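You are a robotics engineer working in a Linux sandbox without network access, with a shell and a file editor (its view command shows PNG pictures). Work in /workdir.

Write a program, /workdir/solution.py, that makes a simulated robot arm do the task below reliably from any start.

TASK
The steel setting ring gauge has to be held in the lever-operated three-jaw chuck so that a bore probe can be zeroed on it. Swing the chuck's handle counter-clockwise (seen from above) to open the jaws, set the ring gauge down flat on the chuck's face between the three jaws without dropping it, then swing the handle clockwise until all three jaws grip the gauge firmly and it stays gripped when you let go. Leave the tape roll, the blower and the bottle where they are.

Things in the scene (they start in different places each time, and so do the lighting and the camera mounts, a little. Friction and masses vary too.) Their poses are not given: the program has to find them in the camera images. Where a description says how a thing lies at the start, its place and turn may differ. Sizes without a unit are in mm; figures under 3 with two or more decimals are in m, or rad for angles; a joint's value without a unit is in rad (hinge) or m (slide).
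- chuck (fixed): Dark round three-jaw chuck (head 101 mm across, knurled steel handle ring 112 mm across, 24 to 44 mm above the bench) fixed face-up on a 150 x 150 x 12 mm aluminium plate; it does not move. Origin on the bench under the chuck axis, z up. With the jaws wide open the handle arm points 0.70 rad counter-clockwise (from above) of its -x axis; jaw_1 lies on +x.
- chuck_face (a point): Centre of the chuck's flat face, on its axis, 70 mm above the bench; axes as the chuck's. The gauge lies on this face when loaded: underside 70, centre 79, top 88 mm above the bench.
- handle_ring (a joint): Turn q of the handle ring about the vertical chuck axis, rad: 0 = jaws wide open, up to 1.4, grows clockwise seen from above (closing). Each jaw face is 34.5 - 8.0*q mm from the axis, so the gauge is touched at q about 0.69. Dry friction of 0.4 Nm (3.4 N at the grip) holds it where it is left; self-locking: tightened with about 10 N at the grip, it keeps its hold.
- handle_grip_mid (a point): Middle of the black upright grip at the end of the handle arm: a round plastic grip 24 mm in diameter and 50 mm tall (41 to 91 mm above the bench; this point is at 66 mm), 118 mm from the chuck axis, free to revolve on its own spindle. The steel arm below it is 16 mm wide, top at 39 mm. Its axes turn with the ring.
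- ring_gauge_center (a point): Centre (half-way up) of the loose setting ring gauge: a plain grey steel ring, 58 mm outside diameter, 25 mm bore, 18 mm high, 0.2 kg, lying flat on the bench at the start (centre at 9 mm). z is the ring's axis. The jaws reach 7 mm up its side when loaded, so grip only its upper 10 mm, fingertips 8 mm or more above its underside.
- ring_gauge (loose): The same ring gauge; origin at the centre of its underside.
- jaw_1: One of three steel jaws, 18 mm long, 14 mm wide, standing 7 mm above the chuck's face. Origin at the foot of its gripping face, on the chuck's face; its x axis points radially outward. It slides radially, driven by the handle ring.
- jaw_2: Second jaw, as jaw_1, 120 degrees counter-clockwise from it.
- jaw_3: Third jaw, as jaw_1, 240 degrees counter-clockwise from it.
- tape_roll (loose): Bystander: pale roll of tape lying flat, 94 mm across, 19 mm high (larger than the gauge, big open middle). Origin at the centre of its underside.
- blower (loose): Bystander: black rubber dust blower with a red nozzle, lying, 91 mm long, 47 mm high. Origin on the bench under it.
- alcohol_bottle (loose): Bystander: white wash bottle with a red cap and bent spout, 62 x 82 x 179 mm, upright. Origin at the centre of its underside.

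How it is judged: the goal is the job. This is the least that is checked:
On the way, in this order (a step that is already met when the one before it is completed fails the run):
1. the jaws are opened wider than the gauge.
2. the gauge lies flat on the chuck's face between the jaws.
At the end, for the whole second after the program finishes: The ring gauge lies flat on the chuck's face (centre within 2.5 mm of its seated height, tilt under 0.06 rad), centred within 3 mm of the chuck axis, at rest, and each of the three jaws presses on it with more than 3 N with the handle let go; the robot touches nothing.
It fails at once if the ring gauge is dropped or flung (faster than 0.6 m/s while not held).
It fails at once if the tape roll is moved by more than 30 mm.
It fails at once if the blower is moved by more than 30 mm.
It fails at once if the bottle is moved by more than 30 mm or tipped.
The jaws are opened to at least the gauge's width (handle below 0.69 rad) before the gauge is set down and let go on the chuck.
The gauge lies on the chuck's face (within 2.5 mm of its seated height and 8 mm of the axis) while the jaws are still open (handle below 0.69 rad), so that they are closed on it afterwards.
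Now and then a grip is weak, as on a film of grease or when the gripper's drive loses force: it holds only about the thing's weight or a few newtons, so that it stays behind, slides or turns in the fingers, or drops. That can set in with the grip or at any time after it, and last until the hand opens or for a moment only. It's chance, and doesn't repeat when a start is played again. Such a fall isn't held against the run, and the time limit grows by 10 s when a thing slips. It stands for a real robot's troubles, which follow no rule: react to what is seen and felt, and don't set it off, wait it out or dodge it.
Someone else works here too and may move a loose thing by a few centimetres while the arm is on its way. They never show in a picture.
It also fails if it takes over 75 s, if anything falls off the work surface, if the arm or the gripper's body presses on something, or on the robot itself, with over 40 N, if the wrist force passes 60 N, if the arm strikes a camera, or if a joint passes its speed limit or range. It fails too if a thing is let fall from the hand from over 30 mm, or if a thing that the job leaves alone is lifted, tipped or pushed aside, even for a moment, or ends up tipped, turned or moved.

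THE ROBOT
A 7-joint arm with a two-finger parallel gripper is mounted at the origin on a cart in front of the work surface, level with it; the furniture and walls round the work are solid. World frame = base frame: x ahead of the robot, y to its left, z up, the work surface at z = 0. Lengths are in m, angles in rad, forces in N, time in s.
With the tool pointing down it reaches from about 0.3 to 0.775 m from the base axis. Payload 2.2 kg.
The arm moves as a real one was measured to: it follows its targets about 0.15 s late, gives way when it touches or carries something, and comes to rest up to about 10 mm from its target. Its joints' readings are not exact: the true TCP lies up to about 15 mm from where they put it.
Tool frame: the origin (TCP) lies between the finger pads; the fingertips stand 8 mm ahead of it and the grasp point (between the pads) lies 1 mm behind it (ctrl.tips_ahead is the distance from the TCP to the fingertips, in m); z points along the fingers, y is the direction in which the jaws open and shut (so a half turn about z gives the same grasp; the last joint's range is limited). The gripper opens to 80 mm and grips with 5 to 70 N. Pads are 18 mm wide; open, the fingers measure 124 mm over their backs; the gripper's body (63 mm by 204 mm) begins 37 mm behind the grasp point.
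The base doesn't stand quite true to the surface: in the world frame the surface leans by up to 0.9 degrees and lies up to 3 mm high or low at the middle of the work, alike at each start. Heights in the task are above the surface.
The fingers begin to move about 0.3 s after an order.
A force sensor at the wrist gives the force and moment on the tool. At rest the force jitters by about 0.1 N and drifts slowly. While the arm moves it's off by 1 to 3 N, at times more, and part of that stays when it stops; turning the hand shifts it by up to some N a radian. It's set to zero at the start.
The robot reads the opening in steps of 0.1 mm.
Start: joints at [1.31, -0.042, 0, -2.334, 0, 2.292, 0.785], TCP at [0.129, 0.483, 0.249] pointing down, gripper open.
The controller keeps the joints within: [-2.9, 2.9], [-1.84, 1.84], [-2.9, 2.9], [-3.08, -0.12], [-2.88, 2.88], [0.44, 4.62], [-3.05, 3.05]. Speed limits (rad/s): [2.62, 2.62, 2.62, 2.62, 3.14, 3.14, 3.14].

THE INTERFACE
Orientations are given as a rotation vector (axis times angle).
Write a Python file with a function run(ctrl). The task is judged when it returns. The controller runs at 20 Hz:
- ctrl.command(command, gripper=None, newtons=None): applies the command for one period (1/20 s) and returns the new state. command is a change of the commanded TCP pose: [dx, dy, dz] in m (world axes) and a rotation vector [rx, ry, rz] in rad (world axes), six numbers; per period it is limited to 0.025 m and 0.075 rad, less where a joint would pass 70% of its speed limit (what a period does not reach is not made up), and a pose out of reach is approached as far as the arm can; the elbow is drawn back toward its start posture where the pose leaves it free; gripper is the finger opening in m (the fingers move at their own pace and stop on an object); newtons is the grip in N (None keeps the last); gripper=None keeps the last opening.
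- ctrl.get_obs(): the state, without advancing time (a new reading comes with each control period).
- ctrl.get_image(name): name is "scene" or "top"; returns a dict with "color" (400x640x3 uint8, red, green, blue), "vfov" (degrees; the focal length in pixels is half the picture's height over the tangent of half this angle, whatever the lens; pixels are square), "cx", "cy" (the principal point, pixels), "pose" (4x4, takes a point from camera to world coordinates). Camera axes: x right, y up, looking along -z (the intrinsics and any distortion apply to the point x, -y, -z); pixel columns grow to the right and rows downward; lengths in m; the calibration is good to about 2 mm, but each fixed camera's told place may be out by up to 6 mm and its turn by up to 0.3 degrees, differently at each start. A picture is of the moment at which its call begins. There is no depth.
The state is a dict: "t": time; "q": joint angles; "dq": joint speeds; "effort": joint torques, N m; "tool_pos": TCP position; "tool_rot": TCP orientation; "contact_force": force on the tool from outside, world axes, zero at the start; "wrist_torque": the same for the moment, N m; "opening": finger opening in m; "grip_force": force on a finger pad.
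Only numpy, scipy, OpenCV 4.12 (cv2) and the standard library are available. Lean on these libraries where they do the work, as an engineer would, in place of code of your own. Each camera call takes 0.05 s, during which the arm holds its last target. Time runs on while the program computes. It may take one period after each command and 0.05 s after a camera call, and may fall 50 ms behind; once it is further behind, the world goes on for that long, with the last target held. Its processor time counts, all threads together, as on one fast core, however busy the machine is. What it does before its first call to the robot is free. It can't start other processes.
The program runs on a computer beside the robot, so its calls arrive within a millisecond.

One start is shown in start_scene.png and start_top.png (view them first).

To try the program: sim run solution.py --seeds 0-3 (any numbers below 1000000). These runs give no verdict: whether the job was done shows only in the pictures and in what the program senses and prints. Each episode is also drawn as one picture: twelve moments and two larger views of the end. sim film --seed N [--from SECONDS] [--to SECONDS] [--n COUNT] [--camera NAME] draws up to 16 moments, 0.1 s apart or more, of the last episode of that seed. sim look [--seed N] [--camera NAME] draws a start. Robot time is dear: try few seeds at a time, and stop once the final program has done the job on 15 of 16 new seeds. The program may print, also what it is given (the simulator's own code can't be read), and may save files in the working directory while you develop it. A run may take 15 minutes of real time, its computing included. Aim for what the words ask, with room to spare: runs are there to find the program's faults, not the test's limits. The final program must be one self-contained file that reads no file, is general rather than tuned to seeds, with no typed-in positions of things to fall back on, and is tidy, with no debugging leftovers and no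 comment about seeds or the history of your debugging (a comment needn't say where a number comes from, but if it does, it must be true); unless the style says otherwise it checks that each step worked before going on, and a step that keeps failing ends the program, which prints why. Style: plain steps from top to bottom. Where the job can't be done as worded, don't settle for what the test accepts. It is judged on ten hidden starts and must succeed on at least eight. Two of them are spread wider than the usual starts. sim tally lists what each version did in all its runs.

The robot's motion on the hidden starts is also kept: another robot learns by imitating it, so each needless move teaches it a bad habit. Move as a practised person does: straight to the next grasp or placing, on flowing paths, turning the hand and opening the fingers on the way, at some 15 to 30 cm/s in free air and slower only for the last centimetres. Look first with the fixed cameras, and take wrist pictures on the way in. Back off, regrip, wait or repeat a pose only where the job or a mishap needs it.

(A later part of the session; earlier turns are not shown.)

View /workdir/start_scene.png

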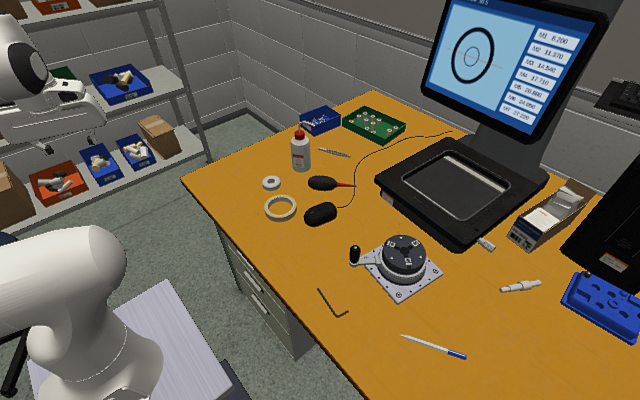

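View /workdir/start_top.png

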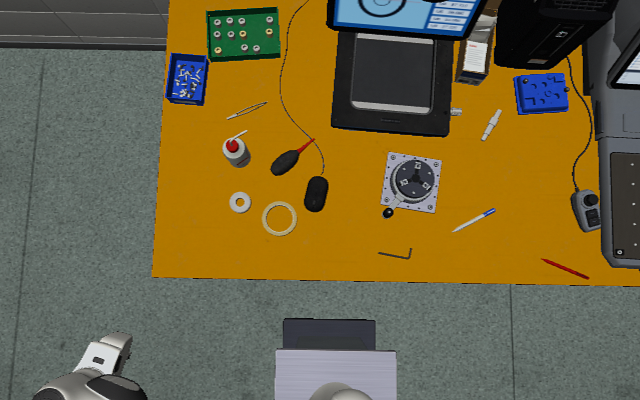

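```bash
cd /workdir; python3 - <<'E'
s=open('solution.py').read()
def rep(a,b):
    global s
    assert a in s,a
    s=s.replace(a,b)
rep("circle(GAUGE_RADIUS, .0163), 1), (circle(.012, .0163)","circle(GAUGE_RADIUS, .016), 1), (circle(.012, .016)")
rep("TIPS_ABOVE_UNDERSIDE = 0.010 ","TIPS_ABOVE_UNDERSIDE = 0.011 ")
rep("""    LAGS = np.repeat([(.33, .25), (.55, .5)], 3, axis=1)    # two first-order lags model the response
""","""    # Each joint trails its target of a period before by LAG * speed + INERTIA * acceleration (measured).
    LAG = np.array([.078, .145, .086, .145, .131, .191, .133])
    INERTIA = np.array([.006, .009, .007, .008, .004, .014, .004])
""")
rep("""        self.lagged = np.array([self.commanded, self.commanded])
""","""        self.offset = None
""")
a=s.index("    def observe(");b=s.index("        change = self.target")
s=s[:a]+'''    def step(self, target=None, touching=False):
        """One control period. In free air, learn the bias that friction and joint errors call for."""
        if target is not None:
            self.target = target
'''+s[b:]
rep("        self.offset = None\n","")
rep("""        self.commanded = self.commanded + change
        command = np.r_[change[:3], Rotation.from_matrix(turn).as_rotvec()]
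        self.observe(self.ctrl.command(command, gripper=self.opening, newtons=SQUEEZE))
""","""        command = np.r_[change[:3], Rotation.from_matrix(turn).as_rotvec()]
        speeds = self.ctrl.get_obs()["dq"]
        self.obs = obs = self.ctrl.command(command, gripper=self.opening, newtons=SQUEEZE)
        if not touching:
            heading = obs["q"] + self.LAG * obs["dq"] + self.INERTIA * (obs["dq"] - speeds) / PERIOD
            self.bias += .25 * (self.commanded - to_pose(self.scene.frame("tool", heading)) - self.bias)
        self.commanded = self.commanded + change
""")
rep("""+ .2
        times = np.arange(0, knots[-1] + .25, PERIOD)""","""+ .25
        times = np.arange(0, knots[-1] + .3, PERIOD)""")
rep("np.hanning(11) / np.hanning(11).sum()","np.hanning(13) / np.hanning(13).sum()")
rep("""        self.opening = opening
        for _ in range(30):
            if self.obs["opening"] > opening - .008:""","""        self.opening, free = opening, min(self.obs["opening"] + .01, opening - .002)
        for _ in range(30):
            if self.obs["opening"] > free:""")
rep("aim, outward, speed, pushes = scene.state[TURN][0], 0.0, 0.0, []","aim, give, speed, pushes = scene.state[TURN][0], np.zeros(2), 0.0, []")
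rep("""force = (arm.obs["contact_force"] - unloaded)[:2]
        pushes.append(sense * force @ (-out[1], out[0]))""","""force = arm.obs["contact_force"] - unloaded
        pushes.append(sense * force[:2] @ (-out[1], out[0]))""")
rep("""        outward += 4e-5 * (force @ out - np.clip(force @ out, -2, 2))
        arm.step(handle_pose(scene, aim, outward), touching=True)""","""        strain = np.array([force[:2] @ out, force[2]])
        give += 8e-5 * (strain - np.clip(strain, -1.5, 1.5))
        arm.step(handle_pose(scene, aim, *give), touching=True)""")
rep("giving way along its arm,","giving way outward and upward,")
rep("turn, outward=0.0):","turn, outward=0.0, upward=0.0):");rep("np.r_[xy, HANDLE_GRASP_HEIGHT, yaw","np.r_[xy, HANDLE_GRASP_HEIGHT + upward, yaw")
a=s.index("    def goal():\n        upright");b=s.index("    arm.target = arm.target + np.r_")
s=s[:a]+'''    spin = placing_yaw(scene) - to_pose(np.linalg.inv(arm.gauge_in_hand))[3]

    def over_chuck(height):
        """The hand's pose that holds the gauge level, this high over the middle of the face."""
        gauge = transform(np.r_[scene.state[CHUCK_XY], FACE_HEIGHT + height], spin * Z)
        return to_pose(gauge @ np.linalg.inv(arm.gauge_in_hand))

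    start = at_height(arm.target, travel_height(scene, arm.target, max(arm.target[2] + .03, .09)))
    legs = [(start, MEDIUM), *route(start, over_chuck(.04), obstacles),
            (over_chuck(.012), SLOW), (over_chuck(.002), SLOW / 2), (over_chuck(-.014), CREEP)]
    support = []
    for _ in arm.follow(legs, lambda: over_chuck(-.014)):
        if not arm.holds(2 * GAUGE_RADIUS):
            raise Setback("the gauge slipped out of the fingers")
        away = arm.pose() - over_chuck(0)
        distance = np.linalg.norm(away[:2])
        if .04 < distance < .2:
            arm.glance()
        if distance < .02:
            support.append(arm.obs["contact_force"][2])
            if away[2] < .016 and support[-1] > np.median(support) + 4:
                break
    else:
        raise Setback("the gauge did not land on the chuck")
'''+s[b:]
rep("    arm.target = arm.target + np.r_[.001 * Z, 0, 0, 0]\n","")
rep("CREEP = 0.27, 0.14, 0.06, 0.012","CREEP = 0.27, 0.14, 0.06, 0.015")
open('solution.py','w').write(s)
E
sh go.sh 1;  python3 lg.py 1 2.9 7.2 2|cut -c1-150; python3 lg.py 1 9.2 30 2|cut -c1-150
```

```text
seed 1: ran (31.83 s, 0.08 s of it while the program computed)
  peaks (forces smoothed over 0.04 s; joint_speed as a share of its limit): {'wrist_N': 12.58, 'joint_speed': 0.36}
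    15.6 s: the gauge is not seen flat between the jaws
    24.1 s: the handle came loose
    The gauge is clamped in the chuck.
seed 1 drawn, picture: /workdir/pics/film_35_1.png
1 run
3.03   [ 417.6 -114.7  142.8] 0.14 err [-26.0  36.1   9.4] [ 5.9 -0.0  1.3] b [ 2.7 -1.6  1.1] F [ 0.7 -2.4  0.2] 52.0 0 q0.976
3.13   [ 427.4 -135.9  137.8] 0.10 err [-27.3  36.4   9.5] [6.1 0.2 0.7] b [ 4.2 -3.9  1.0] F [-2.4  0.6  0.6] 52.0 0 q0.976
3.23   [ 440.5 -159.3  134.2] 0.06 err [-22.3  28.8  13.4] [ 4.5 -0.5  0.2] b [ 1.6 -2.8 -0.5] F [ 0.4  0.6 -1.4] 52.0 0 q0.976
3.38   [ 455.2 -188.3  123.2] 0.01 err [-12.6   9.6  18.5] [ 1.7 -0.4 -0.9] b [ 4.3 -3.6  2.6] F [-0.1 -2.8  0.3] 52.0 0 q0.976
3.48   [ 458.4 -194.5  109.9] -0.01 err [-9.8  4.2 16.2] [-0.0  0.9 -0.5] b [ 7.0 -5.7  6.2] F [-0.1 -0.5 -0.6] 52.0 0 q0.976
3.58   [ 461.5 -195.9   97.1] -0.02 err [-6.7  2.8 12.2] [-0.8  2.0  0.3] b [ 5.8 -5.6  6.8] F [-1.0 -0.4 -1.9] 52.0 0 q0.976
3.68   [ 465.1 -197.2   87.8] -0.02 err [-3.1  1.5  9.3] [-0.9  1.8  0.4] b [ 5.6 -5.1  7.0] F [-0.5 -0.1 -1.2] 52.0 0 q0.976
3.78   [ 465.1 -197.6   80.3] -0.02 err [-3.1  1.1  6.5] [-0.8  1.9  0.9] b [ 7.4 -5.7  7.5] F [-0.1  0.7 -0.3] 52.0 0 q0.976
3.88   [ 465.0 -197.8   75.5] -0.02 err [-3.2  0.9  4.3] [-0.7  1.5  1.2] b [ 6.7 -5.2  6.4] F [-1.0 -0.1 -0.5] 52.0 0 q0.976
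3.98   [ 466.0 -197.7   72.8] -0.02 err [-2.2  1.0  2.6] [-0.6  1.0  1.3] b [ 7.2 -6.1  6.1] F [-0.9  0.3 -0.2] 52.0 0 q0.976
4.08   [ 466.5 -197.0   70.9] -0.02 err [-1.7  1.7  0.9] [-0.7  0.7  1.6] b [ 7.1 -6.4  5.8] F [-0.8  0.2 -0.1] 52.0 0 q0.976
4.18   [ 467.4 -197.1   69.9] -0.02 err [-0.8  1.6 -0.1] [-0.8  0.1  1.6] b [ 6.8 -6.8  5.7] F [-0.7  0.0 -0.0] 52.0 0 q0.976
4.28   [ 467.8 -197.2   69.4] -0.02 err [-0.4  1.5 -0.6] [-0.7 -0.1  1.7] b [ 6.9 -7.3  6.0] F [-0.7  0.2 -0.3] 52.0 0 q0.976
4.38   [ 468.0 -197.8   69.1] -0.01 err [-0.2  0.9 -0.9] [ 0.1 -0.2  1.4] b [ 6.5 -7.1  6.1] F [-0.6  0.4  0.3] 52.0 0 q0.976
4.48 T [ 468.1 -198.6   68.9] -0.00 err [-0.1  0.1 -1.1] [ 0.8 -0.1  1.0] b [ 6.5 -7.1  6.4] F [-0.8  0.1  0.2] 45.8 0 q0.976
4.58 T [ 468.0 -198.8   68.6] -0.00 err [-0.2 -0.1 -1.4] [0.9 0.1 0.7] b [ 6.5 -7.1  6.4] F [-0.6 -0.1  0.2] 36.3 0 q0.976
4.68 T [ 468.1 -198.7   68.2] -0.00 err [-0.1 -0.0 -1.8] [0.8 0.2 0.5] b [ 6.5 -7.1  6.4] F [-0.5  0.1 -0.1] 26.4 0 q0.976
4.78 T [ 468.3 -199.2   68.0] -0.00 err [ 0.1 -0.5 -2.0] [0.7 0.2 0.4] b [ 6.5 -7.1  6.4] F [-4.3  2.0  6.5] 23.2 40 q0.976
4.88 T [ 468.3 -199.2   68.0] -0.00 err [ 0.4  3.0 -2.8] [-2.2  0.3  0.4] b [ 6.5 -7.1  6.4] F [-3.7  1.9  5.8] 23.2 40 q0.972
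4.98 T [ 468.3 -199.4   68.0] 0.01 err [ 0.2 11.2 -3.4] [-8.5  0.3  0.4] b [ 6.5 -7.1  6.4] F [-4.1  3.6  5.8] 23.2 40 q0.972
5.08 T [ 468.3 -201.7   68.1] 0.04 err [-1.2 20.6 -4.0] [-15.5   0.4   0.3] b [ 6.5 -7.1  6.4] F [-3.5  6.0  2.7] 23.2 40 q0.965
5.18 T [ 468.6 -208.8   68.3] 0.10 err [-3.9 25.0 -3.5] [-18.8   0.1   0.4] b [ 6.5 -7.1  6.4] F [ 0.6  5.4 -3.7] 23.2 40 q0.925
5.28 T [ 469.9 -220.1   68.3] 0.19 err [-6.7 24.9 -3.0] [-20.2  -0.6   0.3] b [ 6.5 -7.1  6.4] F [-0.1  3.8 -5.8] 23.2 40 q0.846
5.38 T [ 472.9 -233.1   68.3] 0.28 err [-8.7 22.6 -2.4] [-20.8  -1.3  -0.1] b [ 6.5 -7.1  6.4] F [-0.9  3.0 -5.2] 23.2 40 q0.739
5.48 T [ 477.3 -245.4   68.3] 0.38 err [-10.5  20.5  -1.9] [-21.1  -2.1  -0.8] b [ 6.5 -7.1  6.4] F [-1.4  3.7 -1.6] 23.2 40 q0.625
5.58 T [ 482.3 -255.9   68.4] 0.48 err [-12.6  19.4  -1.9] [-21.1  -2.5  -1.2] b [ 6.5 -7.1  6.4] F [-1.2  3.7 -1.8] 23.2 40 q0.520
5.68 T [ 487.9 -265.3   68.4] 0.58 err [-14.9  18.8  -1.8] [-21.1  -2.6  -1.3] b [ 6.5 -7.1  6.4] F [-2.8  3.2 -2.4] 23.2 40 q0.425
5.78 T [ 494.5 -274.2   68.5] 0.68 err [-16.1  16.9  -1.7] [-20.0  -2.7  -1.3] b [ 6.5 -7.1  6.4] F [-3.2  3.0 -2.0] 23.2 40 q0.333
5.88 T [ 501.9 -282.6   68.5] 0.78 err [-14.3  12.9  -1.6] [-16.4  -2.8  -1.5] b [ 6.5 -7.1  6.4] F [-3.7  1.6 -1.0] 23.2 40 q0.237
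5.98 T [ 509.2 -289.4   68.5] 0.85 err [-10.3   8.3  -1.6] [-11.8  -3.0  -1.6] b [ 6.5 -7.1  6.4] F [-5.0 -0.2  0.0] 23.2 40 q0.146
6.08 T [ 514.6 -293.8   68.5] 0.91 err [-5.5  4.5 -1.6] [-7.1 -3.1 -1.7] b [ 6.5 -7.1  6.4] F [-2.2 -0.1  1.7] 23.2 40 q0.073
6.18 T [ 517.6 -296.0   68.5] 0.94 err [-2.5  2.3 -1.6] [-4.0 -3.1 -1.7] b [ 6.5 -7.1  6.4] F [-3.2  0.4  2.1] 23.2 40 q0.073
6.28 T [ 518.4 -296.6   68.5] 0.95 err [-1.7  1.7 -1.6] [-2.7 -3.1 -1.7] b [ 6.5 -7.1  6.4] F [-3.8  0.3  1.7] 23.2 40 q0.073
6.38 T [ 519.0 -296.3   68.6] 0.96 err [-1.1  2.0 -1.5] [-2.1 -3.1 -1.7] b [ 6.5 -7.1  6.4] F [-1.4  0.4 -0.6] 25.3 0 q0.073
6.48 T [ 521.6 -295.7   69.2] 0.96 err [ 1.6  2.6 -0.9] [-1.8 -3.3 -2.0] b [ 6.5 -7.1  6.4] F [ 0.1 -0.0 -0.3] 34.0 0 q0.073
6.68   [ 522.8 -295.8   69.2] 0.96 err [ 1.1 -0.2 -3.3] [ 0.1 -0.1 -0.0] b [ 4.6 -9.5  7.5] F [-0.3 -0.2 -0.2] 50.8 0 q0.073
6.78   [ 523.1 -296.4   69.5] 0.96 err [ 1.3 -0.8 -9.9] [ 0.1 -0.1 -0.1] b [ 3.1 -8.7  8.6] F [-0.9  0.2 -0.4] 51.8 0 q0.073
6.88   [ 525.3 -297.6   71.5] 0.96 err [  3.5  -2.1 -19.1] [ 0.1 -0.2 -0.7] b [-0.1 -7.0 11.2] F [ 0.2  0.1 -0.7] 52.0 0 q0.073
7.03   [ 527.7 -298.7   81.2] 0.96 err [  6.6  -8.4 -26.8] [ 0.0 -0.2 -0.9] b [-1.1 -6.3 12.1] F [ 0.0 -0.1 -1.0] 52.0 0 q0.073
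7.13   [ 528.7 -297.4   94.4] 0.97 err [  8.9 -19.5 -20.3] [-0.3 -0.5 -0.7] b [-3.9 -4.5  9.0] F [-0.6  0.6  0.7] 52.0 0 q0.073
9.28   [466.6 251.5  82.0] 1.29 err [ -0.5 -39.0   4.9] [-0.0 -2.0 -1.4] b [ 7.3 -0.2  2.6] F [ 1.2 -0.5  0.5] 78.0 0 q0.073
9.43   [461.0 292.8  80.0] 1.31 err [ -3.1 -29.1   9.8] [ 0.4 -1.6 -0.8] b [ 7.5 -0.1  1.5] F [-0.5  0.9  0.7] 78.0 0 q0.073
9.53   [458.6 314.3  77.5] 1.32 err [ -4.5 -18.6  16.0] [ 0.9 -1.5 -0.6] b [ 8.1 -1.4  0.9] F [-0.8  0.9  0.4] 78.0 0 q0.073
9.68   [455.5 335.3  64.6] 1.33 err [-7.2 -1.8 19.3] [ 1.8 -0.6  0.1] b [ 9.7 -1.6  4.0] F [0.2 1.0 0.5] 78.0 0 q0.072
9.78   [456.6 336.7  52.7] 1.33 err [-6.1 -0.5 16.3] [1.7 0.5 0.6] b [11.0  1.0  5.4] F [-0.1 -0.0  1.2] 78.0 0 q0.072
9.88   [459.1 334.1  41.9] 1.33 err [-3.6 -3.1 12.3] [1.3 1.7 1.1] b [11.1  2.2  5.7] F [ 0.3 -0.8 -0.4] 78.0 0 q0.072
9.98   [461.6 334.4  34.9] 1.32 err [-1.1 -2.8 10.4] [0.9 1.8 0.9] b [9.8 0.6 3.8] F [ 0.7  0.3 -0.6] 78.0 0 q0.072
10.08   [461.8 336.0  29.8] 1.32 err [-0.9 -1.3  8.8] [0.7 1.7 0.6] b [11.2  1.2  3.5] F [1.2 0.2 0.2] 78.0 0 q0.072
10.18   [460.7 336.0  24.8] 1.32 err [-2.0 -1.2  5.4] [0.6 1.9 0.4] b [11.2  1.3  3.4] F [-0.2  0.6  0.7] 78.0 0 q0.072
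10.28   [461.6 336.0  21.6] 1.32 err [-1.0 -1.2  2.6] [ 0.6  1.5 -0.1] b [10.5  1.5  2.8] F [ 0.7 -0.4 -0.0] 78.0 0 q0.072
10.38   [462.7 335.6  20.3] 1.32 err [ 0.0 -1.6  1.3] [ 0.5  1.4 -0.3] b [10.6  2.4  2.2] F [ 0.4 -0.2 -0.1] 78.0 0 q0.072
10.48   [463.2 335.8  20.2] 1.32 err [ 0.6 -1.4  1.2] [ 0.5  1.2 -0.6] b [9.8 2.0 1.2] F [ 0.5 -0.1  0.2] 78.0 0 q0.072
10.58   [463.4 336.5  20.2] 1.32 err [ 0.8 -0.8  1.2] [ 0.4  1.0 -0.6] b [9.9 2.5 1.3] F [0.3 0.3 0.1] 78.0 0 q0.072
10.68   [463.0 336.8  19.5] 1.31 err [ 0.4 -0.5  0.5] [-0.1  0.8 -0.4] b [9.7 2.5 1.5] F [-0.2 -0.3  0.1] 75.8 0 q0.072
10.78 T [463.1 337.2  19.0] 1.31 err [ 0.4 -0.1  0.0] [-0.6  0.5 -0.3] b [9.7 2.5 1.5] F [ 0.1  0.6 -0.2] 67.2 0 q0.072
10.88 T [463.1 337.4  18.9] 1.31 err [ 0.4  0.2 -0.1] [-0.9  0.4 -0.3] b [9.7 2.5 1.5] F [-0.1 -1.4 -0.2] 57.4 5 q0.072
10.98 T [463.0 337.4  18.8] 1.30 err [ 0.4  0.2 -0.2] [-1.2  0.4 -0.2] b [9.7 2.5 1.5] F [-1.1 -1.3  4.2] 56.3 40 q0.072
11.08   [463.1 337.4  18.8] 1.30 err [ 0.0  0.0 -0.5] [-0.1  0.0  0.0] b [9.2 2.4 1.7] F [-2.8 -2.4  7.8] 56.3 40 q0.072
11.18   [463.1 337.4  18.8] 1.30 err [ 0.0  0.0 -3.3] [-0.1  0.0  0.0] b [9.1 2.4 2.1] F [-2.3 -2.2  6.4] 56.3 40 q0.072
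11.28   [463.2 337.5  18.9] 1.30 err [  0.1   0.1 -10.2] [-0.2  0.0  0.0] b [8.9 2.4 4.0] F [-1.4 -1.7  2.4] 56.3 40 q0.072
11.38   [463.7 338.2  19.5] 1.30 err [  0.7   0.8 -20.7] [-0.2 -0.2  0.0] b [7.6 1.0 7.7] F [-0.0 -0.3 -2.7] 56.3 40 q0.072
11.48   [466.2 340.7  25.0] 1.30 err [  3.2   3.3 -28.8] [-0.1 -1.0 -0.5] b [ 3.4 -2.3  8.2] F [-0.8 -0.3 -4.5] 56.3 40 q0.072
11.58   [470.4 343.3  38.4] 1.30 err [  7.2   6.6 -29.1] [-0.0 -2.1 -1.4] b [ 1.2 -2.9  7.2] F [-0.3  0.8 -2.6] 56.3 40 q0.072
11.68   [470.3 342.1  54.8] 1.30 err [  6.0  10.1 -24.5] [-0.0 -1.5 -1.2] b [ 1.6 -2.4  5.9] F [-0.7 -0.7 -2.5] 56.3 40 q0.072
11.78   [468.7 339.0  70.0] 1.30 err [  1.5  19.5 -17.5] [ 0.0 -1.4 -1.3] b [ 0.7 -4.5  4.7] F [ 0.9  1.5 -1.7] 56.3 40 q0.072
11.88   [468.0 330.3  80.2] 1.30 err [ -3.9  31.1 -12.0] [-0.0 -0.9 -1.3] b [ 2.7 -3.8  6.8] F [-1.7  2.5  0.3] 56.3 40 q0.072
11.98   [471.0 312.1  85.0] 1.30 err [-6.7 38.1 -9.6] [-0.2 -0.0 -1.0] b [ 2.0 -4.2  8.9] F [-0.0 -0.4 -1.9] 56.3 40 q0.072
12.08   [478.9 286.2  87.8] 1.30 err [-4.8 38.4 -8.6] [-0.7  0.4 -0.8] b [ 1.1 -3.0 10.5] F [ 1.2  1.3 -4.7] 56.3 40 q0.072
12.18   [487.2 256.8  90.6] 1.29 err [-2.5 35.2 -7.8] [-1.3  0.7 -0.4] b [ 0.7 -2.0 11.5] F [ 0.2  0.4 -1.0] 56.3 40 q0.072
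12.28   [493.2 229.0  93.8] 1.29 err [-2.6 33.8 -6.5] [-1.8  0.7  0.1] b [ 0.9 -2.0 11.7] F [ 0.6 -0.6 -3.0] 56.3 40 q0.072
12.38   [497.4 203.8  97.2] 1.29 err [-4.5 34.7 -5.0] [-2.1  0.7  0.4] b [ 1.5 -2.3 11.6] F [ 0.6 -0.1 -2.8] 56.3 40 q0.072
12.48   [501.7 178.4 100.1] 1.28 err [-6.2 35.6 -4.0] [-2.3  0.7  0.5] b [ 1.8 -2.2 11.6] F [-1.5  0.9 -1.5] 56.3 40 q0.072
12.58   [507.1 151.6 102.3] 1.28 err [-6.9 35.0 -3.6] [-2.5  0.6  0.6] b [ 1.8 -2.0 11.7] F [ 0.7  0.9 -2.0] 56.3 40 q0.072
12.68   [512.8 124.5 104.1] 1.28 err [-7.2 34.2 -3.8] [-2.6  0.5  0.6] b [ 1.4 -2.1 11.8] F [-0.5 -0.1 -0.8] 56.3 40 q0.072
12.78   [518.6  98.1 105.9] 1.28 err [-7.5 34.0 -3.9] [-2.6  0.3  0.5] b [ 1.1 -2.3 11.9] F [-0.4 -0.8 -1.1] 56.3 40 q0.072
12.88   [523.7  72.0 107.7] 1.28 err [-8.4 34.2 -4.0] [-2.7  0.1  0.3] b [ 1.7 -2.4 12.2] F [ 1.0 -0.2 -1.8] 56.3 40 q0.072
12.98   [527.7  45.6 109.4] 1.28 err [-10.4  34.0  -4.2] [-2.7 -0.1 -0.0] b [ 2.8 -2.4 12.5] F [ 0.4 -1.6 -1.2] 56.3 40 q0.072
13.08   [532.9  19.4 111.9] 1.28 err [-11.3  34.0  -3.5] [-2.7 -0.3 -0.7] b [ 2.0 -2.5 11.1] F [-0.9  1.8 -2.7] 56.3 40 q0.072
13.18   [539.1  -6.7 116.2] 1.28 err [-11.2  34.2  -1.2] [-2.7 -0.6 -1.7] b [ 2.6 -2.9  8.7] F [ 0.6  1.4 -0.9] 56.3 40 q0.072
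13.33   [544.3 -42.8 120.9] 1.28 err [-14.9  37.5   0.7] [-2.8 -0.5 -1.5] b [ 4.9 -4.6  7.9] F [ 0.6  0.3 -2.1] 56.3 40 q0.072
13.43   [549.6 -65.2 122.4] 1.29 err [-15.7  41.4   0.3] [-2.5 -0.4 -1.5] b [ 4.5 -5.1  6.9] F [-1.5  1.1 -2.6] 56.3 40 q0.072
13.58   [ 560.7 -110.3  123.8] 1.29 err [-13.6  35.6  -1.1] [-2.6 -0.1 -1.4] b [ 4.1 -2.1  7.3] F [-1.1 -2.6 -1.8] 56.3 40 q0.072
13.68   [ 566.0 -134.3  123.2] 1.29 err [-13.7  35.4  -2.9] [-2.5 -0.1 -1.0] b [ 4.2 -5.6  8.3] F [ 0.9 -0.9 -3.2] 56.3 40 q0.072
13.78   [ 572.6 -158.9  124.5] 1.29 err [-11.2  28.5  -0.9] [-2.4  0.0 -1.1] b [ 3.8 -5.3  7.7] F [ 0.1 -0.8 -1.4] 56.3 40 q0.072
13.93   [ 579.1 -191.2  125.5] 1.29 err [-7.2  7.3  5.7] [-2.4  0.0 -0.8] b [ 4.4 -4.8  8.7] F [ 0.1 -1.6 -1.2] 56.3 40 q0.072
14.03   [ 581.3 -200.1  121.5] 1.29 err [-5.3 -0.7  7.5] [-2.1  0.0 -0.4] b [ 4.8 -4.6 10.9] F [ 0.1 -1.8 -1.7] 56.3 40 q0.072
14.13   [ 583.2 -200.9  115.3] 1.30 err [-3.4 -1.4  7.0] [-1.6  0.1  0.2] b [ 5.6 -6.1 13.0] F [ 0.2 -0.6 -2.2] 56.3 40 q0.072
14.23   [ 584.7 -198.2  109.8] 1.30 err [-1.8  1.3  6.7] [-1.1 -0.0  0.8] b [ 5.9 -7.0 13.3] F [-0.1  0.2 -1.4] 56.3 40 q0.072
14.33   [ 585.4 -197.5  106.3] 1.31 err [-1.1  2.0  7.4] [-0.7 -0.1  1.1] b [ 6.6 -7.0 12.5] F [-0.1  0.2 -2.0] 56.3 40 q0.072
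14.43   [ 584.7 -198.7  103.3] 1.31 err [-1.9  0.8  7.8] [-0.5 -0.3  1.5] b [ 8.0 -7.1 11.9] F [-0.0  0.3 -2.1] 56.3 40 q0.072
14.53   [ 583.8 -199.3   99.7] 1.31 err [-2.7  0.2  7.0] [-0.4 -0.5  1.9] b [ 8.1 -7.2 11.6] F [-0.5  0.2 -2.4] 56.3 40 q0.072
14.63   [ 584.7 -199.1   96.2] 1.31 err [-1.8  0.4  5.7] [-0.3 -0.6  1.4] b [ 7.5 -7.4 11.3] F [ 0.4  0.2 -2.2] 56.3 40 q0.072
14.73   [ 585.2 -198.4   92.8] 1.31 err [-1.4  1.1  4.1] [-0.2 -0.6  1.3] b [ 8.4 -8.0 11.6] F [-0.3  0.3 -2.1] 56.3 40 q0.072
14.83   [ 585.5 -198.3   90.4] 1.31 err [-1.0  1.2  3.2] [-0.2 -0.7  1.1] b [ 7.8 -7.8 11.0] F [ 0.1  0.1 -2.2] 56.3 40 q0.072
14.93   [ 586.1 -198.8   89.0] 1.31 err [-0.4  0.7  3.4] [-0.3 -0.7  0.7] b [ 8.0 -8.1 10.5] F [-0.1  0.0 -2.0] 56.3 40 q0.072
15.03   [ 586.4 -198.9   88.6] 1.31 err [-0.2  0.7  4.5] [-0.3 -0.7  0.5] b [ 8.0 -8.5  8.8] F [-0.8 -0.0  0.4] 56.3 40 q0.072
15.13   [ 586.8 -198.9   88.5] 1.31 err [0.2 0.6 5.8] [-0.3 -0.8  0.3] b [ 7.3 -8.4  6.7] F [-1.8  0.4  3.4] 56.3 40 q0.072
15.23 T [ 587.1 -199.0   88.3] 1.31 err [0.5 0.5 5.7] [-0.3 -0.8  0.2] b [ 7.3 -8.4  6.7] F [-2.9  0.9  6.2] 56.3 40 q0.072
15.33 T [ 587.0 -199.0   88.3] 1.31 err [0.5 0.5 5.7] [-0.3 -0.8  0.2] b [ 7.3 -8.4  6.7] F [-3.1  0.9  6.7] 56.3 40 q0.072
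15.43 T [ 587.1 -199.0   88.3] 1.31 err [0.5 0.5 5.7] [-0.2 -0.8  0.2] b [ 7.3 -8.4  6.7] F [-2.9  0.8  7.1] 56.3 40 q0.072
15.53 T [ 587.0 -198.9   86.3] 1.31 err [0.5 0.6 3.7] [-0.1 -0.8  0.2] b [ 7.3 -8.4  6.7] F [-0.2  0.4  0.4] 62.5 0 q0.072
15.68   [ 586.7 -198.8   80.9] 1.32 err [-0.2  0.0 -3.7] [ 0.1  0.0 -0.0] b [ 7.0 -9.0  6.1] F [-0.1  0.3 -0.9] 75.9 0 q0.072
15.78   [ 586.8 -198.9   80.3] 1.32 err [-0.0 -0.0 -7.1] [ 0.2  0.1 -0.1] b [ 6.6 -8.9  7.2] F [-0.4  0.2 -0.3] 77.8 0 q0.072
15.88   [ 588.1 -199.3   81.4] 1.32 err [  1.3  -0.5 -13.1] [ 0.3  0.1 -0.4] b [ 4.6 -8.2  9.1] F [-0.4  0.0 -0.2] 78.0 0 q0.072
15.98   [ 590.8 -200.3   84.3] 1.32 err [  4.0  -1.5 -21.3] [ 0.3  0.1 -1.1] b [ 1.2 -7.0 11.3] F [ 0.1 -0.3 -0.6] 78.0 0 q0.072
16.08   [ 593.7 -201.4   92.1] 1.32 err [  6.8  -2.5 -26.6] [ 0.4  0.2 -2.2] b [-1.4 -6.1 11.4] F [-0.4 -1.2 -1.9] 78.0 0 q0.072
16.18   [ 594.0 -201.4  105.7] 1.32 err [  7.1  -2.5 -24.2] [ 0.6  0.1 -2.1] b [-0.8 -6.7  9.6] F [-1.2  1.1 -0.5] 78.0 0 q0.072
16.28   [ 593.8 -201.2  121.9] 1.32 err [  6.9  -2.3 -14.9] [ 0.7 -0.1 -1.9] b [-3.8 -5.6  6.3] F [0.3 0.6 0.3] 78.0 0 q0.072
16.38   [ 592.3 -201.0  133.0] 1.32 err [ 5.5 -2.1 -6.6] [ 0.8 -0.2 -1.9] b [-2.9 -5.7  7.8] F [0.7 0.0 1.7] 78.0 0 q0.072
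16.48   [ 588.6 -199.8  135.2] 1.32 err [ 1.7 -1.0 -4.8] [ 0.8 -0.2 -1.0] b [-2.5 -5.7 11.8] F [-0.9 -0.1  0.1] 78.0 0 q0.072
16.63   [ 587.8 -199.4  134.9] 1.32 err [ 0.7  2.4 -0.1] [0.6 0.1 0.2] b [-3.6 -5.1 14.5] F [0.3 0.2 0.0] 78.0 0 q0.072
16.73   [ 587.6 -199.9  134.9] 1.32 err [5.2 7.6 0.6] [2.9 0.1 0.1] b [-4.1 -5.5 14.5] F [0.3 1.0 0.1] 78.0 0 q0.072
16.83   [ 585.7 -203.7  134.5] 1.30 err [12.7 15.1  1.4] [6.7 0.1 0.1] b [-4.6 -6.1 15.1] F [ 1.2  1.5 -0.9] 78.0 0 q0.072
16.93   [ 579.2 -213.2  132.7] 1.27 err [19.0 21.2  1.3] [10.6  0.0  0.5] b [-3.6 -5.8 16.5] F [1.8 1.1 1.3] 75.8 0 q0.072
17.03   [ 567.0 -229.7  130.7] 1.21 err [20.9 21.8  1.2] [13.0  0.4  1.2] b [-2.0 -4.1 16.9] F [ 0.9  0.6 -0.2] 67.2 0 q0.072
17.13   [ 552.0 -249.0  130.0] 1.14 err [19.4 18.8  3.1] [13.5  0.9  1.7] b [-0.6 -3.3 16.2] F [-0.3  0.7 -0.4] 57.4 0 q0.072
17.23   [ 537.3 -266.1  129.5] 1.07 err [15.5 14.8  7.4] [12.1  1.4  1.9] b [-0.8 -2.6 15.1] F [ 0.1 -1.1 -0.8] 52.6 0 q0.072
< truncated lines 125-135 >
... 70.9] 0.88 err [-0.3  0.9  0.9] [-1.1 -0.5  0.3] b [ 6.7 -8.8  8.7] F [ 0.4 -0.1 -0.2] 52.0 0 q0.072
18.43   [ 512.8 -291.2   70.9] 0.88 err [0.2 0.8 0.9] [-1.1 -0.6  0.2] b [ 6.6 -9.1  8.2] F [-0.2 -0.2  0.1] 52.0 0 q0.072
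18.53 T [ 512.9 -291.2   70.9] 0.88 err [0.3 0.7 0.9] [-1.2 -0.7  0.2] b [ 6.5 -9.3  8.1] F [-0.3 -0.1  0.5] 45.8 0 q0.072
18.63 T [ 513.6 -291.7   70.7] 0.88 err [1.0 0.3 0.7] [-1.2 -0.8 -0.1] b [ 6.5 -9.3  8.1] F [ 2.2 -2.2 -1.5] 36.4 1 q0.072
18.73 T [ 515.4 -293.4   70.6] 0.88 err [ 2.8 -1.4  0.6] [-1.3 -0.9 -0.8] b [ 6.5 -9.3  8.1] F [ 2.7 -3.4 -0.5] 26.4 2 q0.072
18.83 T [ 515.8 -293.8   70.5] 0.88 err [ 3.2 -1.8  0.5] [-1.3 -1.0 -0.9] b [ 6.5 -9.3  8.1] F [-2.6  0.8  4.7] 23.2 40 q0.072
18.93 T [ 515.8 -293.8   70.5] 0.88 err [ 5.9 -4.1 -0.1] [ 1.8 -1.0 -0.8] b [ 6.5 -9.3  8.1] F [-2.6  0.5  5.8] 23.2 40 q0.041
19.03 T [ 515.8 -293.8   70.4] 0.88 err [11.9 -9.6 -0.8] [ 8.5 -1.0 -0.8] b [ 6.5 -9.3  8.1] F [-1.7  0.1  6.8] 23.2 40 q0.041
19.13 T [ 515.4 -293.5   70.3] 0.85 err [ 19.6 -18.1  -1.6] [15.4 -1.1 -0.8] b [ 6.5 -9.3  8.1] F [ 2.9 -3.6  5.4] 23.2 40 q0.043
19.23 T [ 512.7 -291.1   70.2] 0.78 err [ 24.2 -25.0  -2.3] [18.6 -1.1 -0.8] b [ 6.5 -9.3  8.1] F [ 3.4 -6.5  6.6] 23.2 40 q0.055
19.33 T [ 505.9 -285.0   70.3] 0.69 err [ 23.7 -28.9  -3.0] [20.0 -0.8 -0.4] b [ 6.5 -9.3  8.1] F [ 0.2 -7.1  6.3] 23.2 40 q0.110
19.43 T [ 497.4 -275.9   70.3] 0.60 err [ 20.7 -30.2  -3.7] [20.6 -0.1 -0.0] b [ 6.5 -9.3  8.1] F [-1.0 -6.6  5.2] 23.2 40 q0.205
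19.53 T [ 489.2 -265.0   70.3] 0.51 err [ 17.2 -30.3  -4.2] [21.0  0.7  0.2] b [ 6.5 -9.3  8.1] F [-2.3 -7.6  4.1] 23.2 40 q0.318
19.63 T [ 482.3 -253.3   70.3] 0.41 err [ 13.3 -26.9  -4.5] [18.7  1.5  0.3] b [ 6.5 -9.3  8.1] F [-3.6 -6.4  4.0] 23.2 40 q0.436
19.73 T [ 477.2 -241.9   70.3] 0.32 err [  9.9 -19.8  -4.9] [13.9  2.2  0.2] b [ 6.5 -9.3  8.1] F [-3.2 -4.8  2.4] 23.2 40 q0.549
19.83 T [ 474.2 -233.1   70.4] 0.26 err [  7.4 -12.7  -4.9] [9.0 2.5 0.1] b [ 6.5 -9.3  8.1] F [-1.0 -3.2  1.3] 23.2 40 q0.645
19.93 T [ 473.0 -229.0   70.4] 0.22 err [  6.6 -10.2  -4.9] [ 6.7  2.5 -0.1] b [ 6.5 -9.3  8.1] F [-1.1 -3.1  0.1] 23.2 40 q0.703
20.03 T [ 472.8 -228.4   70.3] 0.20 err [  6.7 -11.4  -5.0] [ 5.6  2.3 -0.3] b [ 6.5 -9.3  8.1] F [-0.5 -2.8  0.8] 23.2 40 q0.721
20.13 T [ 472.8 -228.4   70.3] 0.18 err [  6.9 -13.0  -5.0] [ 5.0  2.3 -0.4] b [ 6.5 -9.3  8.1] F [-0.5 -3.8  0.8] 23.2 40 q0.722
20.23 T [ 472.7 -227.9   70.3] 0.16 err [  7.0 -14.2  -5.0] [ 4.6  2.2 -0.5] b [ 6.5 -9.3  8.1] F [ 0.1 -3.5  0.7] 23.2 40 q0.723
20.33 T [ 472.4 -226.8   70.3] 0.14 err [  6.9 -14.7  -5.0] [ 4.4  2.3 -0.5] b [ 6.5 -9.3  8.1] F [-0.2 -4.7  0.4] 23.2 40 q0.730
20.43 T [ 472.2 -225.5   70.3] 0.13 err [  6.8 -14.9  -5.0] [ 4.1  2.3 -0.5] b [ 6.5 -9.3  8.1] F [ 0.1 -4.3 -0.3] 23.2 40 q0.741
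20.53 T [ 471.9 -224.5   70.3] 0.11 err [  6.6 -15.3  -5.0] [ 3.9  2.2 -0.5] b [ 6.5 -9.3  8.1] F [-0.0 -4.9  0.6] 23.2 40 q0.752
20.63 T [ 471.7 -223.6   70.3] 0.10 err [  6.6 -15.9  -5.0] [ 3.6  2.2 -0.5] b [ 6.5 -9.3  8.1] F [-0.3 -6.0  0.3] 23.2 40 q0.760
20.73 T [ 471.6 -222.8   70.3] 0.09 err [  6.5 -16.3  -5.0] [ 3.3  2.2 -0.5] b [ 6.5 -9.3  8.1] F [-0.3 -6.3  0.6] 23.2 40 q0.767
20.83 T [ 471.4 -221.9   70.3] 0.07 err [  6.4 -16.7  -5.0] [ 3.1  2.2 -0.5] b [ 6.5 -9.3  8.1] F [-0.6 -7.0  0.6] 23.2 40 q0.774
20.93 T [ 471.3 -221.1   70.3] 0.06 err [  6.4 -16.9  -5.0] [ 2.8  2.1 -0.5] b [ 6.5 -9.3  8.1] F [-0.6 -7.3  0.1] 23.2 40 q0.782
21.03 T [ 471.1 -220.3   70.3] 0.05 err [  6.3 -17.3  -5.0] [ 2.6  2.1 -0.5] b [ 6.5 -9.3  8.1] F [-0.6 -7.3  0.2] 23.2 40 q0.789
21.13 T [ 471.0 -219.5   70.3] 0.04 err [  6.3 -17.6  -5.0] [ 2.5  2.1 -0.5] b [ 6.5 -9.3  8.1] F [-1.0 -7.6  0.1] 23.2 40 q0.796
21.23 T [ 470.9 -218.8   70.3] 0.03 err [  6.3 -17.9  -5.0] [ 2.4  2.1 -0.5] b [ 6.5 -9.3  8.1] F [-1.2 -8.3 -0.2] 23.2 40 q0.802
21.33 T [ 470.8 -218.1   70.3] 0.02 err [  6.3 -18.2  -5.0] [ 2.3  2.1 -0.6] b [ 6.5 -9.3  8.1] F [-0.7 -8.5  0.2] 23.2 40 q0.808
21.43 T [ 470.7 -217.5   70.3] 0.01 err [  6.2 -18.5  -5.0] [ 2.1  2.1 -0.7] b [ 6.5 -9.3  8.1] F [-0.8 -8.9  0.4] 23.2 40 q0.814
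21.53 T [ 470.6 -216.9   70.3] 0.01 err [  6.2 -18.7  -5.0] [ 2.0  2.2 -0.7] b [ 6.5 -9.3  8.1] F [-1.4 -9.2  0.3] 23.2 40 q0.819
21.63 T [ 470.6 -216.3   70.3] -0.00 err [  6.3 -19.0  -5.0] [ 2.0  2.2 -0.8] b [ 6.5 -9.3  8.1] F [-0.6 -9.9  0.2] 23.2 40 q0.824
21.73 T [ 470.5 -215.7   70.3] -0.01 err [  6.2 -19.2  -5.0] [ 1.8  2.2 -0.9] b [ 6.5 -9.3  8.1] F [ -0.9 -10.4   0.7] 23.2 40 q0.829
21.83 T [ 470.4 -215.2   70.3] -0.02 err [  6.2 -19.4  -5.0] [ 1.7  2.2 -1.0] b [ 6.5 -9.3  8.1] F [ -0.9 -10.3   0.4] 23.2 40 q0.834
21.93 T [ 470.4 -214.8   70.3] -0.02 err [  6.3 -19.6  -5.0] [ 1.7  2.3 -1.1] b [ 6.5 -9.3  8.1] F [ -0.9 -10.5  -0.2] 23.2 40 q0.838
22.03 T [ 470.3 -214.3   70.3] -0.03 err [  6.3 -19.8  -5.0] [ 1.6  2.3 -1.1] b [ 6.5 -9.3  8.1] F [ -1.0 -10.8  -0.3] 23.2 40 q0.842
22.13 T [ 470.3 -213.9   70.3] -0.03 err [  6.3 -20.0  -5.0] [ 1.5  2.3 -1.2] b [ 6.5 -9.3  8.1] F [ -0.8 -11.0  -0.2] 23.2 40 q0.846
22.23 T [ 470.2 -213.5   70.3] -0.04 err [  6.3 -20.1  -5.0] [ 1.5  2.3 -1.3] b [ 6.5 -9.3  8.1] F [ -0.7 -11.4  -0.1] 23.2 40 q0.849
22.33 T [ 470.2 -213.2   70.3] -0.04 err [  6.3 -20.3  -5.0] [ 1.4  2.3 -1.3] b [ 6.5 -9.3  8.1] F [ -1.0 -11.7   0.2] 23.2 40 q0.852
22.43 T [ 470.2 -212.9   70.3] -0.05 err [  6.3 -20.5  -5.0] [ 1.3  2.3 -1.3] b [ 6.5 -9.3  8.1] F [ -0.7 -12.0  -0.1] 23.2 40 q0.855
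22.53 T [ 470.1 -212.6   70.3] -0.05 err [  6.3 -20.7  -5.0] [ 1.2  2.3 -1.3] b [ 6.5 -9.3  8.1] F [ -0.9 -11.9  -0.1] 23.2 40 q0.857
22.63 T [ 470.1 -212.4   70.3] -0.06 err [  6.4 -20.9  -5.0] [ 1.2  2.3 -1.4] b [ 6.5 -9.3  8.1] F [ -1.1 -12.3  -0.0] 23.2 40 q0.859
22.73 T [ 470.1 -212.2   70.3] -0.06 err [  6.4 -20.9  -5.0] [ 1.0  2.3 -1.4] b [ 6.5 -9.3  8.1] F [ -0.9 -12.5  -0.3] 23.2 40 q0.861
22.83 T [ 470.1 -212.0   70.3] -0.06 err [  6.4 -20.7  -5.0] [ 0.7  2.3 -1.4] b [ 6.5 -9.3  8.1] F [ -0.8 -12.3  -0.1] 23.2 40 q0.861
22.93 T [ 470.1 -211.9   70.3] -0.06 err [  6.3 -20.6  -5.0] [ 0.6  2.3 -1.4] b [ 6.5 -9.3  8.1] F [ -0.6 -12.2  -0.2] 23.2 40 q0.861
23.03 T [ 469.9 -211.5   70.2] -0.06 err [  6.2 -20.2  -5.1] [ 0.5  2.3 -1.4] b [ 6.5 -9.3  8.1] F [-1.0 -6.8  2.3] 25.4 3 q0.861
23.13 T [ 470.3 -207.3   70.2] -0.06 err [  6.5 -16.0  -5.1] [ 0.7  2.4 -1.1] b [ 6.5 -9.3  8.1] F [-1.6 -6.0  0.6] 34.1 3 q0.861
23.23   [ 470.6 -203.1   70.3] -0.06 err [ 0.3  4.2 -0.4] [0.2 0.0 0.3] b [ 0.0  4.1 13.1] F [-0.3 -4.3  0.8] 44.0 2 q0.861
23.33   [ 470.7 -201.2   70.3] -0.06 err [ 0.5  6.1 -3.1] [0.3 0.0 0.4] b [-0.1  2.4 13.5] F [-0.7 -3.2  0.1] 50.9 2 q0.861
23.43   [ 470.4 -202.2   70.5] -0.06 err [  0.2   5.1 -10.0] [0.2 0.0 0.4] b [-0.1  1.1 15.0] F [-0.7 -2.2 -2.2] 51.9 1 q0.861
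23.53   [ 470.9 -204.0   72.8] -0.06 err [  0.7   3.3 -18.8] [ 0.1 -0.4  0.2] b [-2.1  0.6 15.6] F [-1.3 -1.8 -2.7] 52.0 1 q0.861
23.63   [ 473.5 -205.6   81.1] -0.06 err [  3.2   1.7 -24.1] [ 0.2 -1.4 -0.2] b [-2.9 -0.7 14.5] F [-1.7 -1.7 -2.2] 52.0 1 q0.861
23.73   [ 474.2 -205.9   94.7] -0.06 err [  4.0   1.4 -24.1] [ 0.3 -1.4 -0.0] b [-2.2 -2.4 12.2] F [-1.8 -0.9 -1.8] 52.0 0 q0.861
23.83   [ 475.2 -206.5  111.0] -0.06 err [  5.0   0.8 -18.9] [ 0.2 -1.8 -0.1] b [-4.4 -2.6  8.7] F [-0.2 -0.2  0.2] 52.0 0 q0.861
23.93   [ 474.3 -206.9  124.5] -0.06 err [  4.0   0.4 -12.4] [ 0.2 -1.9 -0.1] b [-2.7 -3.8  8.9] F [-0.2 -0.2  0.9] 52.0 0 q0.861
24.03   [ 471.5 -206.9  131.9] -0.06 err [ 1.2  0.4 -7.7] [ 0.1 -1.4 -0.0] b [-2.7 -3.9 10.2] F [-0.4  0.4  0.5] 52.0 0 q0.861
24.13   [ 470.8 -207.3  135.5] -0.06 err [ 0.5  0.0 -4.5] [ 0.1 -1.3 -0.2] b [-3.0 -4.0 11.8] F [-0.9  0.1  0.9] 52.0 0 q0.861
24.33   [ 469.1 -206.5  135.9] -0.06 err [-1.4  1.3  1.1] [-0.8  0.8  0.1] b [-3.1 -3.9 15.4] F [-0.6 -0.2  0.0] 52.0 0 q0.780
24.43   [ 469.0 -206.6  135.8] -0.06 err [-1.6  2.8  2.1] [-3.4  0.9  0.0] b [-2.6 -4.5 14.8] F [-0.6  0.1  0.1] 52.0 0 q0.780
24.53   [ 468.7 -207.2  135.8] -0.06 err [-1.9  5.2  4.2] [-8.3  1.2 -0.3] b [-1.7 -5.4 13.7] F [-0.3  0.5 -0.5] 52.0 0 q0.780
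24.63   [ 467.8 -209.2  135.7] -0.03 err [-2.8  7.1  7.9] [-11.8   1.5  -0.5] b [-0.1 -6.2 11.7] F [-1.1  0.7 -1.0] 52.0 0 q0.780
24.73   [ 465.8 -213.1  135.0] 0.03 err [-4.8  6.3 13.7] [-11.8   1.8  -0.5] b [ 2.9 -6.8  9.5] F [0.8 1.1 0.4] 52.0 0 q0.780
24.83   [ 463.7 -217.7  131.0] 0.09 err [-6.9  3.6 19.3] [-8.8  2.0 -0.3] b [ 3.5 -6.1  8.3] F [-0.7  0.5  0.2] 52.0 0 q0.780
24.93   [ 463.5 -220.7  121.7] 0.14 err [-7.1  1.1 21.4] [-4.9  1.6 -0.4] b [ 5.4 -6.5 10.0] F [-0.0 -0.4  0.7] 52.0 0 q0.780
25.03   [ 463.2 -220.7  108.6] 0.17 err [-7.5  1.2 18.5] [-2.0  1.9  0.0] b [ 7.3 -7.2 12.2] F [-0.5 -0.1 -0.6] 52.0 0 q0.780
25.13   [ 465.4 -220.4   96.9] 0.18 err [-5.3  1.4 14.7] [-0.6  1.6  0.2] b [ 6.3 -6.7 12.0] F [ 0.6  0.8 -0.2] 52.0 0 q0.780
25.23   [ 467.9 -220.9   88.7] 0.19 err [-2.7  1.0 12.2] [-0.1  1.3  0.4] b [ 7.0 -6.8 11.4] F [-0.0 -0.4  0.4] 52.0 0 q0.780
25.33   [ 468.5 -221.3   82.3] 0.19 err [-2.1  0.6  9.8] [0.1 1.1 0.5] b [ 7.1 -6.6 10.4] F [-0.6  0.1 -0.0] 52.0 0 q0.780
25.43   [ 468.9 -221.4   77.5] 0.19 err [-1.8  0.4  6.9] [0.1 0.8 0.4] b [ 7.5 -6.8  9.9] F [-0.8 -0.3  0.5] 52.0 0 q0.780
25.53   [ 469.0 -221.2   73.9] 0.19 err [-1.6  0.6  3.9] [0.1 0.7 0.5] b [ 7.9 -7.0  9.4] F [-0.4 -0.2 -0.7] 52.0 0 q0.780
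25.63   [ 469.9 -221.4   72.2] 0.19 err [-0.8  0.5  2.2] [0.1 0.5 0.3] b [ 7.3 -6.9  8.4] F [-0.5 -0.3  0.0] 52.0 0 q0.780
25.73   [ 470.4 -221.6   71.6] 0.19 err [-0.3  0.2  1.6] [0.1 0.3 0.3] b [ 7.7 -7.0  7.8] F [-0.2 -0.2  0.0] 52.0 0 q0.780
25.83   [ 470.4 -221.8   71.3] 0.19 err [-0.2  0.1  1.3] [0.0 0.3 0.2] b [ 7.6 -6.9  7.4] F [-0.3 -0.0  0.4] 52.0 0 q0.780
25.93   [ 470.6 -221.9   70.9] 0.19 err [-0.0 -0.0  0.9] [0.0 0.1 0.2] b [ 7.4 -6.9  7.3] F [-0.4  0.2  0.3] 49.9 0 q0.780
26.03 T [ 470.6 -221.8   70.4] 0.19 err [-0.0  0.0  0.4] [0.0 0.1 0.2] b [ 7.4 -6.9  7.3] F [-0.4 -0.1  0.3] 41.2 0 q0.780
26.13 T [ 470.6 -221.8   70.1] 0.19 err [-0.0  0.1  0.1] [0.0 0.1 0.2] b [ 7.4 -6.9  7.3] F [-0.6 -0.1 -0.1] 31.3 0 q0.780
26.23 T [ 470.7 -222.0   70.1] 0.19 err [ 0.0 -0.2  0.1] [-0.0  0.0  0.1] b [ 7.4 -6.9  7.3] F [ 0.3  0.6 -0.6] 23.2 40 q0.780
26.33 T [ 470.7 -222.1   70.1] 0.19 err [ 0.2 -1.3  0.1] [0.9 0.0 0.2] b [ 7.4 -6.9  7.3] F [-0.3 -0.3  0.5] 23.2 40 q0.778
26.43 T [ 470.7 -222.1   70.1] 0.19 err [ 0.6 -3.3  0.1] [2.6 0.0 0.2] b [ 7.4 -6.9  7.3] F [-0.5 -0.8  0.2] 23.2 40 q0.778
26.53 T [ 470.7 -222.0   70.1] 0.18 err [ 0.9 -5.2  0.1] [ 4.1 -0.0  0.2] b [ 7.4 -6.9  7.3] F [-1.0 -1.6  0.1] 23.2 40 q0.778
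26.63 T [ 470.7 -222.0   70.1] 0.18 err [ 1.2 -7.0  0.1] [ 4.9 -0.1  0.3] b [ 7.4 -6.9  7.3] F [-1.2 -2.2  0.3] 23.2 40 q0.779
26.73 T [ 470.7 -221.9   70.0] 0.16 err [ 1.4 -8.7  0.0] [ 5.1 -0.1  0.3] b [ 7.4 -6.9  7.3] F [-1.7 -3.3  0.9] 23.2 40 q0.779
26.83 T [ 470.7 -221.9   70.0] 0.15 err [  1.6 -10.3   0.0] [ 5.0 -0.1  0.3] b [ 7.4 -6.9  7.3] F [-1.9 -3.9  1.5] 23.2 40 q0.780
26.93 T [ 470.7 -221.8   70.0] 0.13 err [  1.9 -11.8  -0.1] [ 4.8 -0.1  0.3] b [ 7.4 -6.9  7.3] F [-2.5 -4.7  3.3] 23.2 40 q0.780
27.03 T [ 470.8 -221.7   69.9] 0.12 err [  2.2 -13.2  -0.5] [ 4.5 -0.1  0.2] b [ 7.4 -6.9  7.3] F [-3.4 -5.5  4.5] 23.2 40 q0.781
27.13 T [ 470.8 -221.6   69.9] 0.10 err [  2.7 -14.4  -1.1] [ 4.2 -0.1  0.2] b [ 7.4 -6.9  7.3] F [-3.7 -7.2  5.5] 23.2 40 q0.782
27.23 T [ 470.8 -221.5   69.9] 0.09 err [  3.3 -15.5  -1.8] [ 3.9 -0.1  0.2] b [ 7.4 -6.9  7.3] F [-4.2 -7.4  6.3] 23.2 40 q0.782
27.33 T [ 470.7 -220.9   69.9] 0.08 err [  3.9 -16.0  -2.5] [ 3.8 -0.1  0.2] b [ 7.4 -6.9  7.3] F [-3.8 -7.8  5.3] 23.2 40 q0.785
27.43 T [ 470.5 -219.9   69.9] 0.07 err [  4.2 -16.1  -3.1] [ 3.7 -0.1  0.2] b [ 7.4 -6.9  7.3] F [-3.7 -7.9  4.1] 23.2 40 q0.792
27.53 T [ 470.3 -218.9   69.9] 0.06 err [  4.5 -16.2  -3.5] [ 3.6 -0.2  0.2] b [ 7.4 -6.9  7.3] F [-2.9 -8.6  3.9] 23.2 40 q0.801
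27.63 T [ 470.2 -218.1   69.9] 0.05 err [  4.8 -16.4  -3.9] [ 3.4 -0.2  0.2] b [ 7.4 -6.9  7.3] F [-2.7 -9.0  3.0] 23.2 40 q0.809
27.73 T [ 470.1 -217.5   70.0] 0.04 err [  5.0 -16.6  -4.2] [ 3.2 -0.3  0.2] b [ 7.4 -6.9  7.3] F [-2.7 -9.4  2.4] 23.2 40 q0.815
27.83 T [ 470.0 -216.8   70.0] 0.03 err [  5.2 -16.9  -4.4] [ 3.1 -0.3  0.1] b [ 7.4 -6.9  7.3] F [-2.2 -9.5  2.6] 23.2 40 q0.821
27.93 T [ 469.9 -216.3   70.0] 0.02 err [  5.4 -17.1  -4.6] [ 3.0 -0.4  0.1] b [ 7.4 -6.9  7.3] F [-2.0 -9.8  2.1] 23.2 40 q0.826
28.03 T [ 469.8 -215.8   70.0] 0.02 err [  5.5 -17.3  -4.7] [ 2.9 -0.4  0.1] b [ 7.4 -6.9  7.3] F [ -1.7 -10.0   1.8] 23.2 40 q0.830
28.13 T [ 469.7 -215.3   70.0] 0.01 err [  5.6 -17.6  -4.7] [ 2.8 -0.4  0.1] b [ 7.4 -6.9  7.3] F [ -1.4 -10.2   1.9] 23.2 40 q0.834
28.23 T [ 469.7 -214.9   70.0] 0.00 err [  5.6 -17.9  -4.8] [ 2.7 -0.5  0.1] b [ 7.4 -6.9  7.3] F [ -1.5 -10.8   1.4] 23.2 40 q0.838
28.33 T [ 469.6 -214.5   70.0] -0.00 err [  5.7 -18.1  -4.8] [ 2.5 -0.5  0.0] b [ 7.4 -6.9  7.3] F [ -1.2 -11.3   1.2] 23.2 40 q0.842
28.43 T [ 469.6 -214.1   70.0] -0.01 err [  5.8 -18.3  -4.8] [ 2.4 -0.5  0.0] b [ 7.4 -6.9  7.3] F [ -1.6 -11.6   1.0] 23.2 40 q0.845
28.53 T [ 469.5 -213.8   70.0] -0.02 err [  5.8 -18.5  -4.8] [ 2.3 -0.5  0.0] b [ 7.4 -6.9  7.3] F [ -1.4 -11.6   1.7] 23.2 40 q0.848
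28.63 T [ 469.5 -213.5   70.0] -0.02 err [  5.9 -18.7  -4.9] [ 2.2 -0.5  0.0] b [ 7.4 -6.9  7.3] F [ -1.6 -11.9   1.1] 23.2 40 q0.851
28.73 T [ 469.5 -213.2   70.0] -0.02 err [  6.0 -18.9  -4.9] [ 2.1 -0.6  0.0] b [ 7.4 -6.9  7.3] F [ -1.7 -11.8   1.2] 23.2 40 q0.853
28.83 T [ 469.4 -212.9   70.0] -0.03 err [  6.0 -19.1  -4.9] [ 2.1 -0.6  0.0] b [ 7.4 -6.9  7.3] F [ -1.3 -11.9   1.0] 23.2 40 q0.856
28.93 T [ 469.4 -212.6   70.0] -0.03 err [  6.0 -19.3  -4.9] [ 2.0 -0.6  0.0] b [ 7.4 -6.9  7.3] F [ -1.4 -12.2   1.2] 23.2 40 q0.858
29.03 T [ 469.4 -212.4   70.0] -0.04 err [  6.0 -19.2  -4.9] [ 1.8 -0.6 -0.0] b [ 7.4 -6.9  7.3] F [ -1.1 -12.3   1.3] 23.2 40 q0.860
29.13 T [ 469.3 -212.2   70.0] -0.04 err [  6.0 -19.0  -4.9] [ 1.4 -0.6 -0.0] b [ 7.4 -6.9  7.3] F [ -1.2 -12.3   0.9] 23.2 40 q0.860
29.23 T [ 469.3 -212.2   70.0] -0.04 err [  6.0 -19.0  -4.9] [ 1.3 -0.7 -0.0] b [ 7.4 -6.9  7.3] F [ -1.2 -12.3   0.8] 23.2 40 q0.860
29.33 T [ 469.3 -211.8   69.9] -0.04 err [  6.0 -18.6  -5.0] [ 1.2 -0.6  0.0] b [ 7.4 -6.9  7.3] F [-1.3 -6.4  2.6] 25.4 2 q0.860
29.43 T [ 469.8 -207.6   69.9] -0.04 err [  6.5 -14.5  -4.9] [ 1.5 -0.5  0.1] b [ 7.4 -6.9  7.3] F [-0.9 -5.0  1.9] 34.1 3 q0.860
29.53   [ 470.0 -203.9   69.9] -0.04 err [ 0.2  3.7 -0.4] [0.2 0.1 0.1] b [ 1.0  5.4 12.2] F [-0.1 -3.7  1.4] 43.9 2 q0.860
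29.63   [ 470.1 -202.3   70.0] -0.04 err [ 0.4  5.3 -3.2] [0.3 0.2 0.1] b [ 0.9  3.9 12.6] F [-0.0 -2.9  1.1] 50.9 2 q0.860
29.73   [ 470.2 -202.4   70.2] -0.04 err [  0.4   5.2 -10.0] [0.3 0.1 0.1] b [ 0.7  1.7 14.4] F [-0.5 -2.4 -2.0] 51.9 1 q0.860
29.83   [ 470.9 -202.9   71.8] -0.04 err [  1.1   4.7 -19.6] [ 0.3 -0.2 -0.1] b [-1.2  0.7 15.9] F [-1.3 -2.0 -2.7] 52.0 1 q0.860
29.93   [ 473.7 -204.8   79.7] -0.04 err [  3.9   2.8 -25.2] [ 0.2 -1.4 -0.5] b [-3.4  0.0 14.7] F [-0.1 -1.8 -2.3] 52.0 1 q0.860
```

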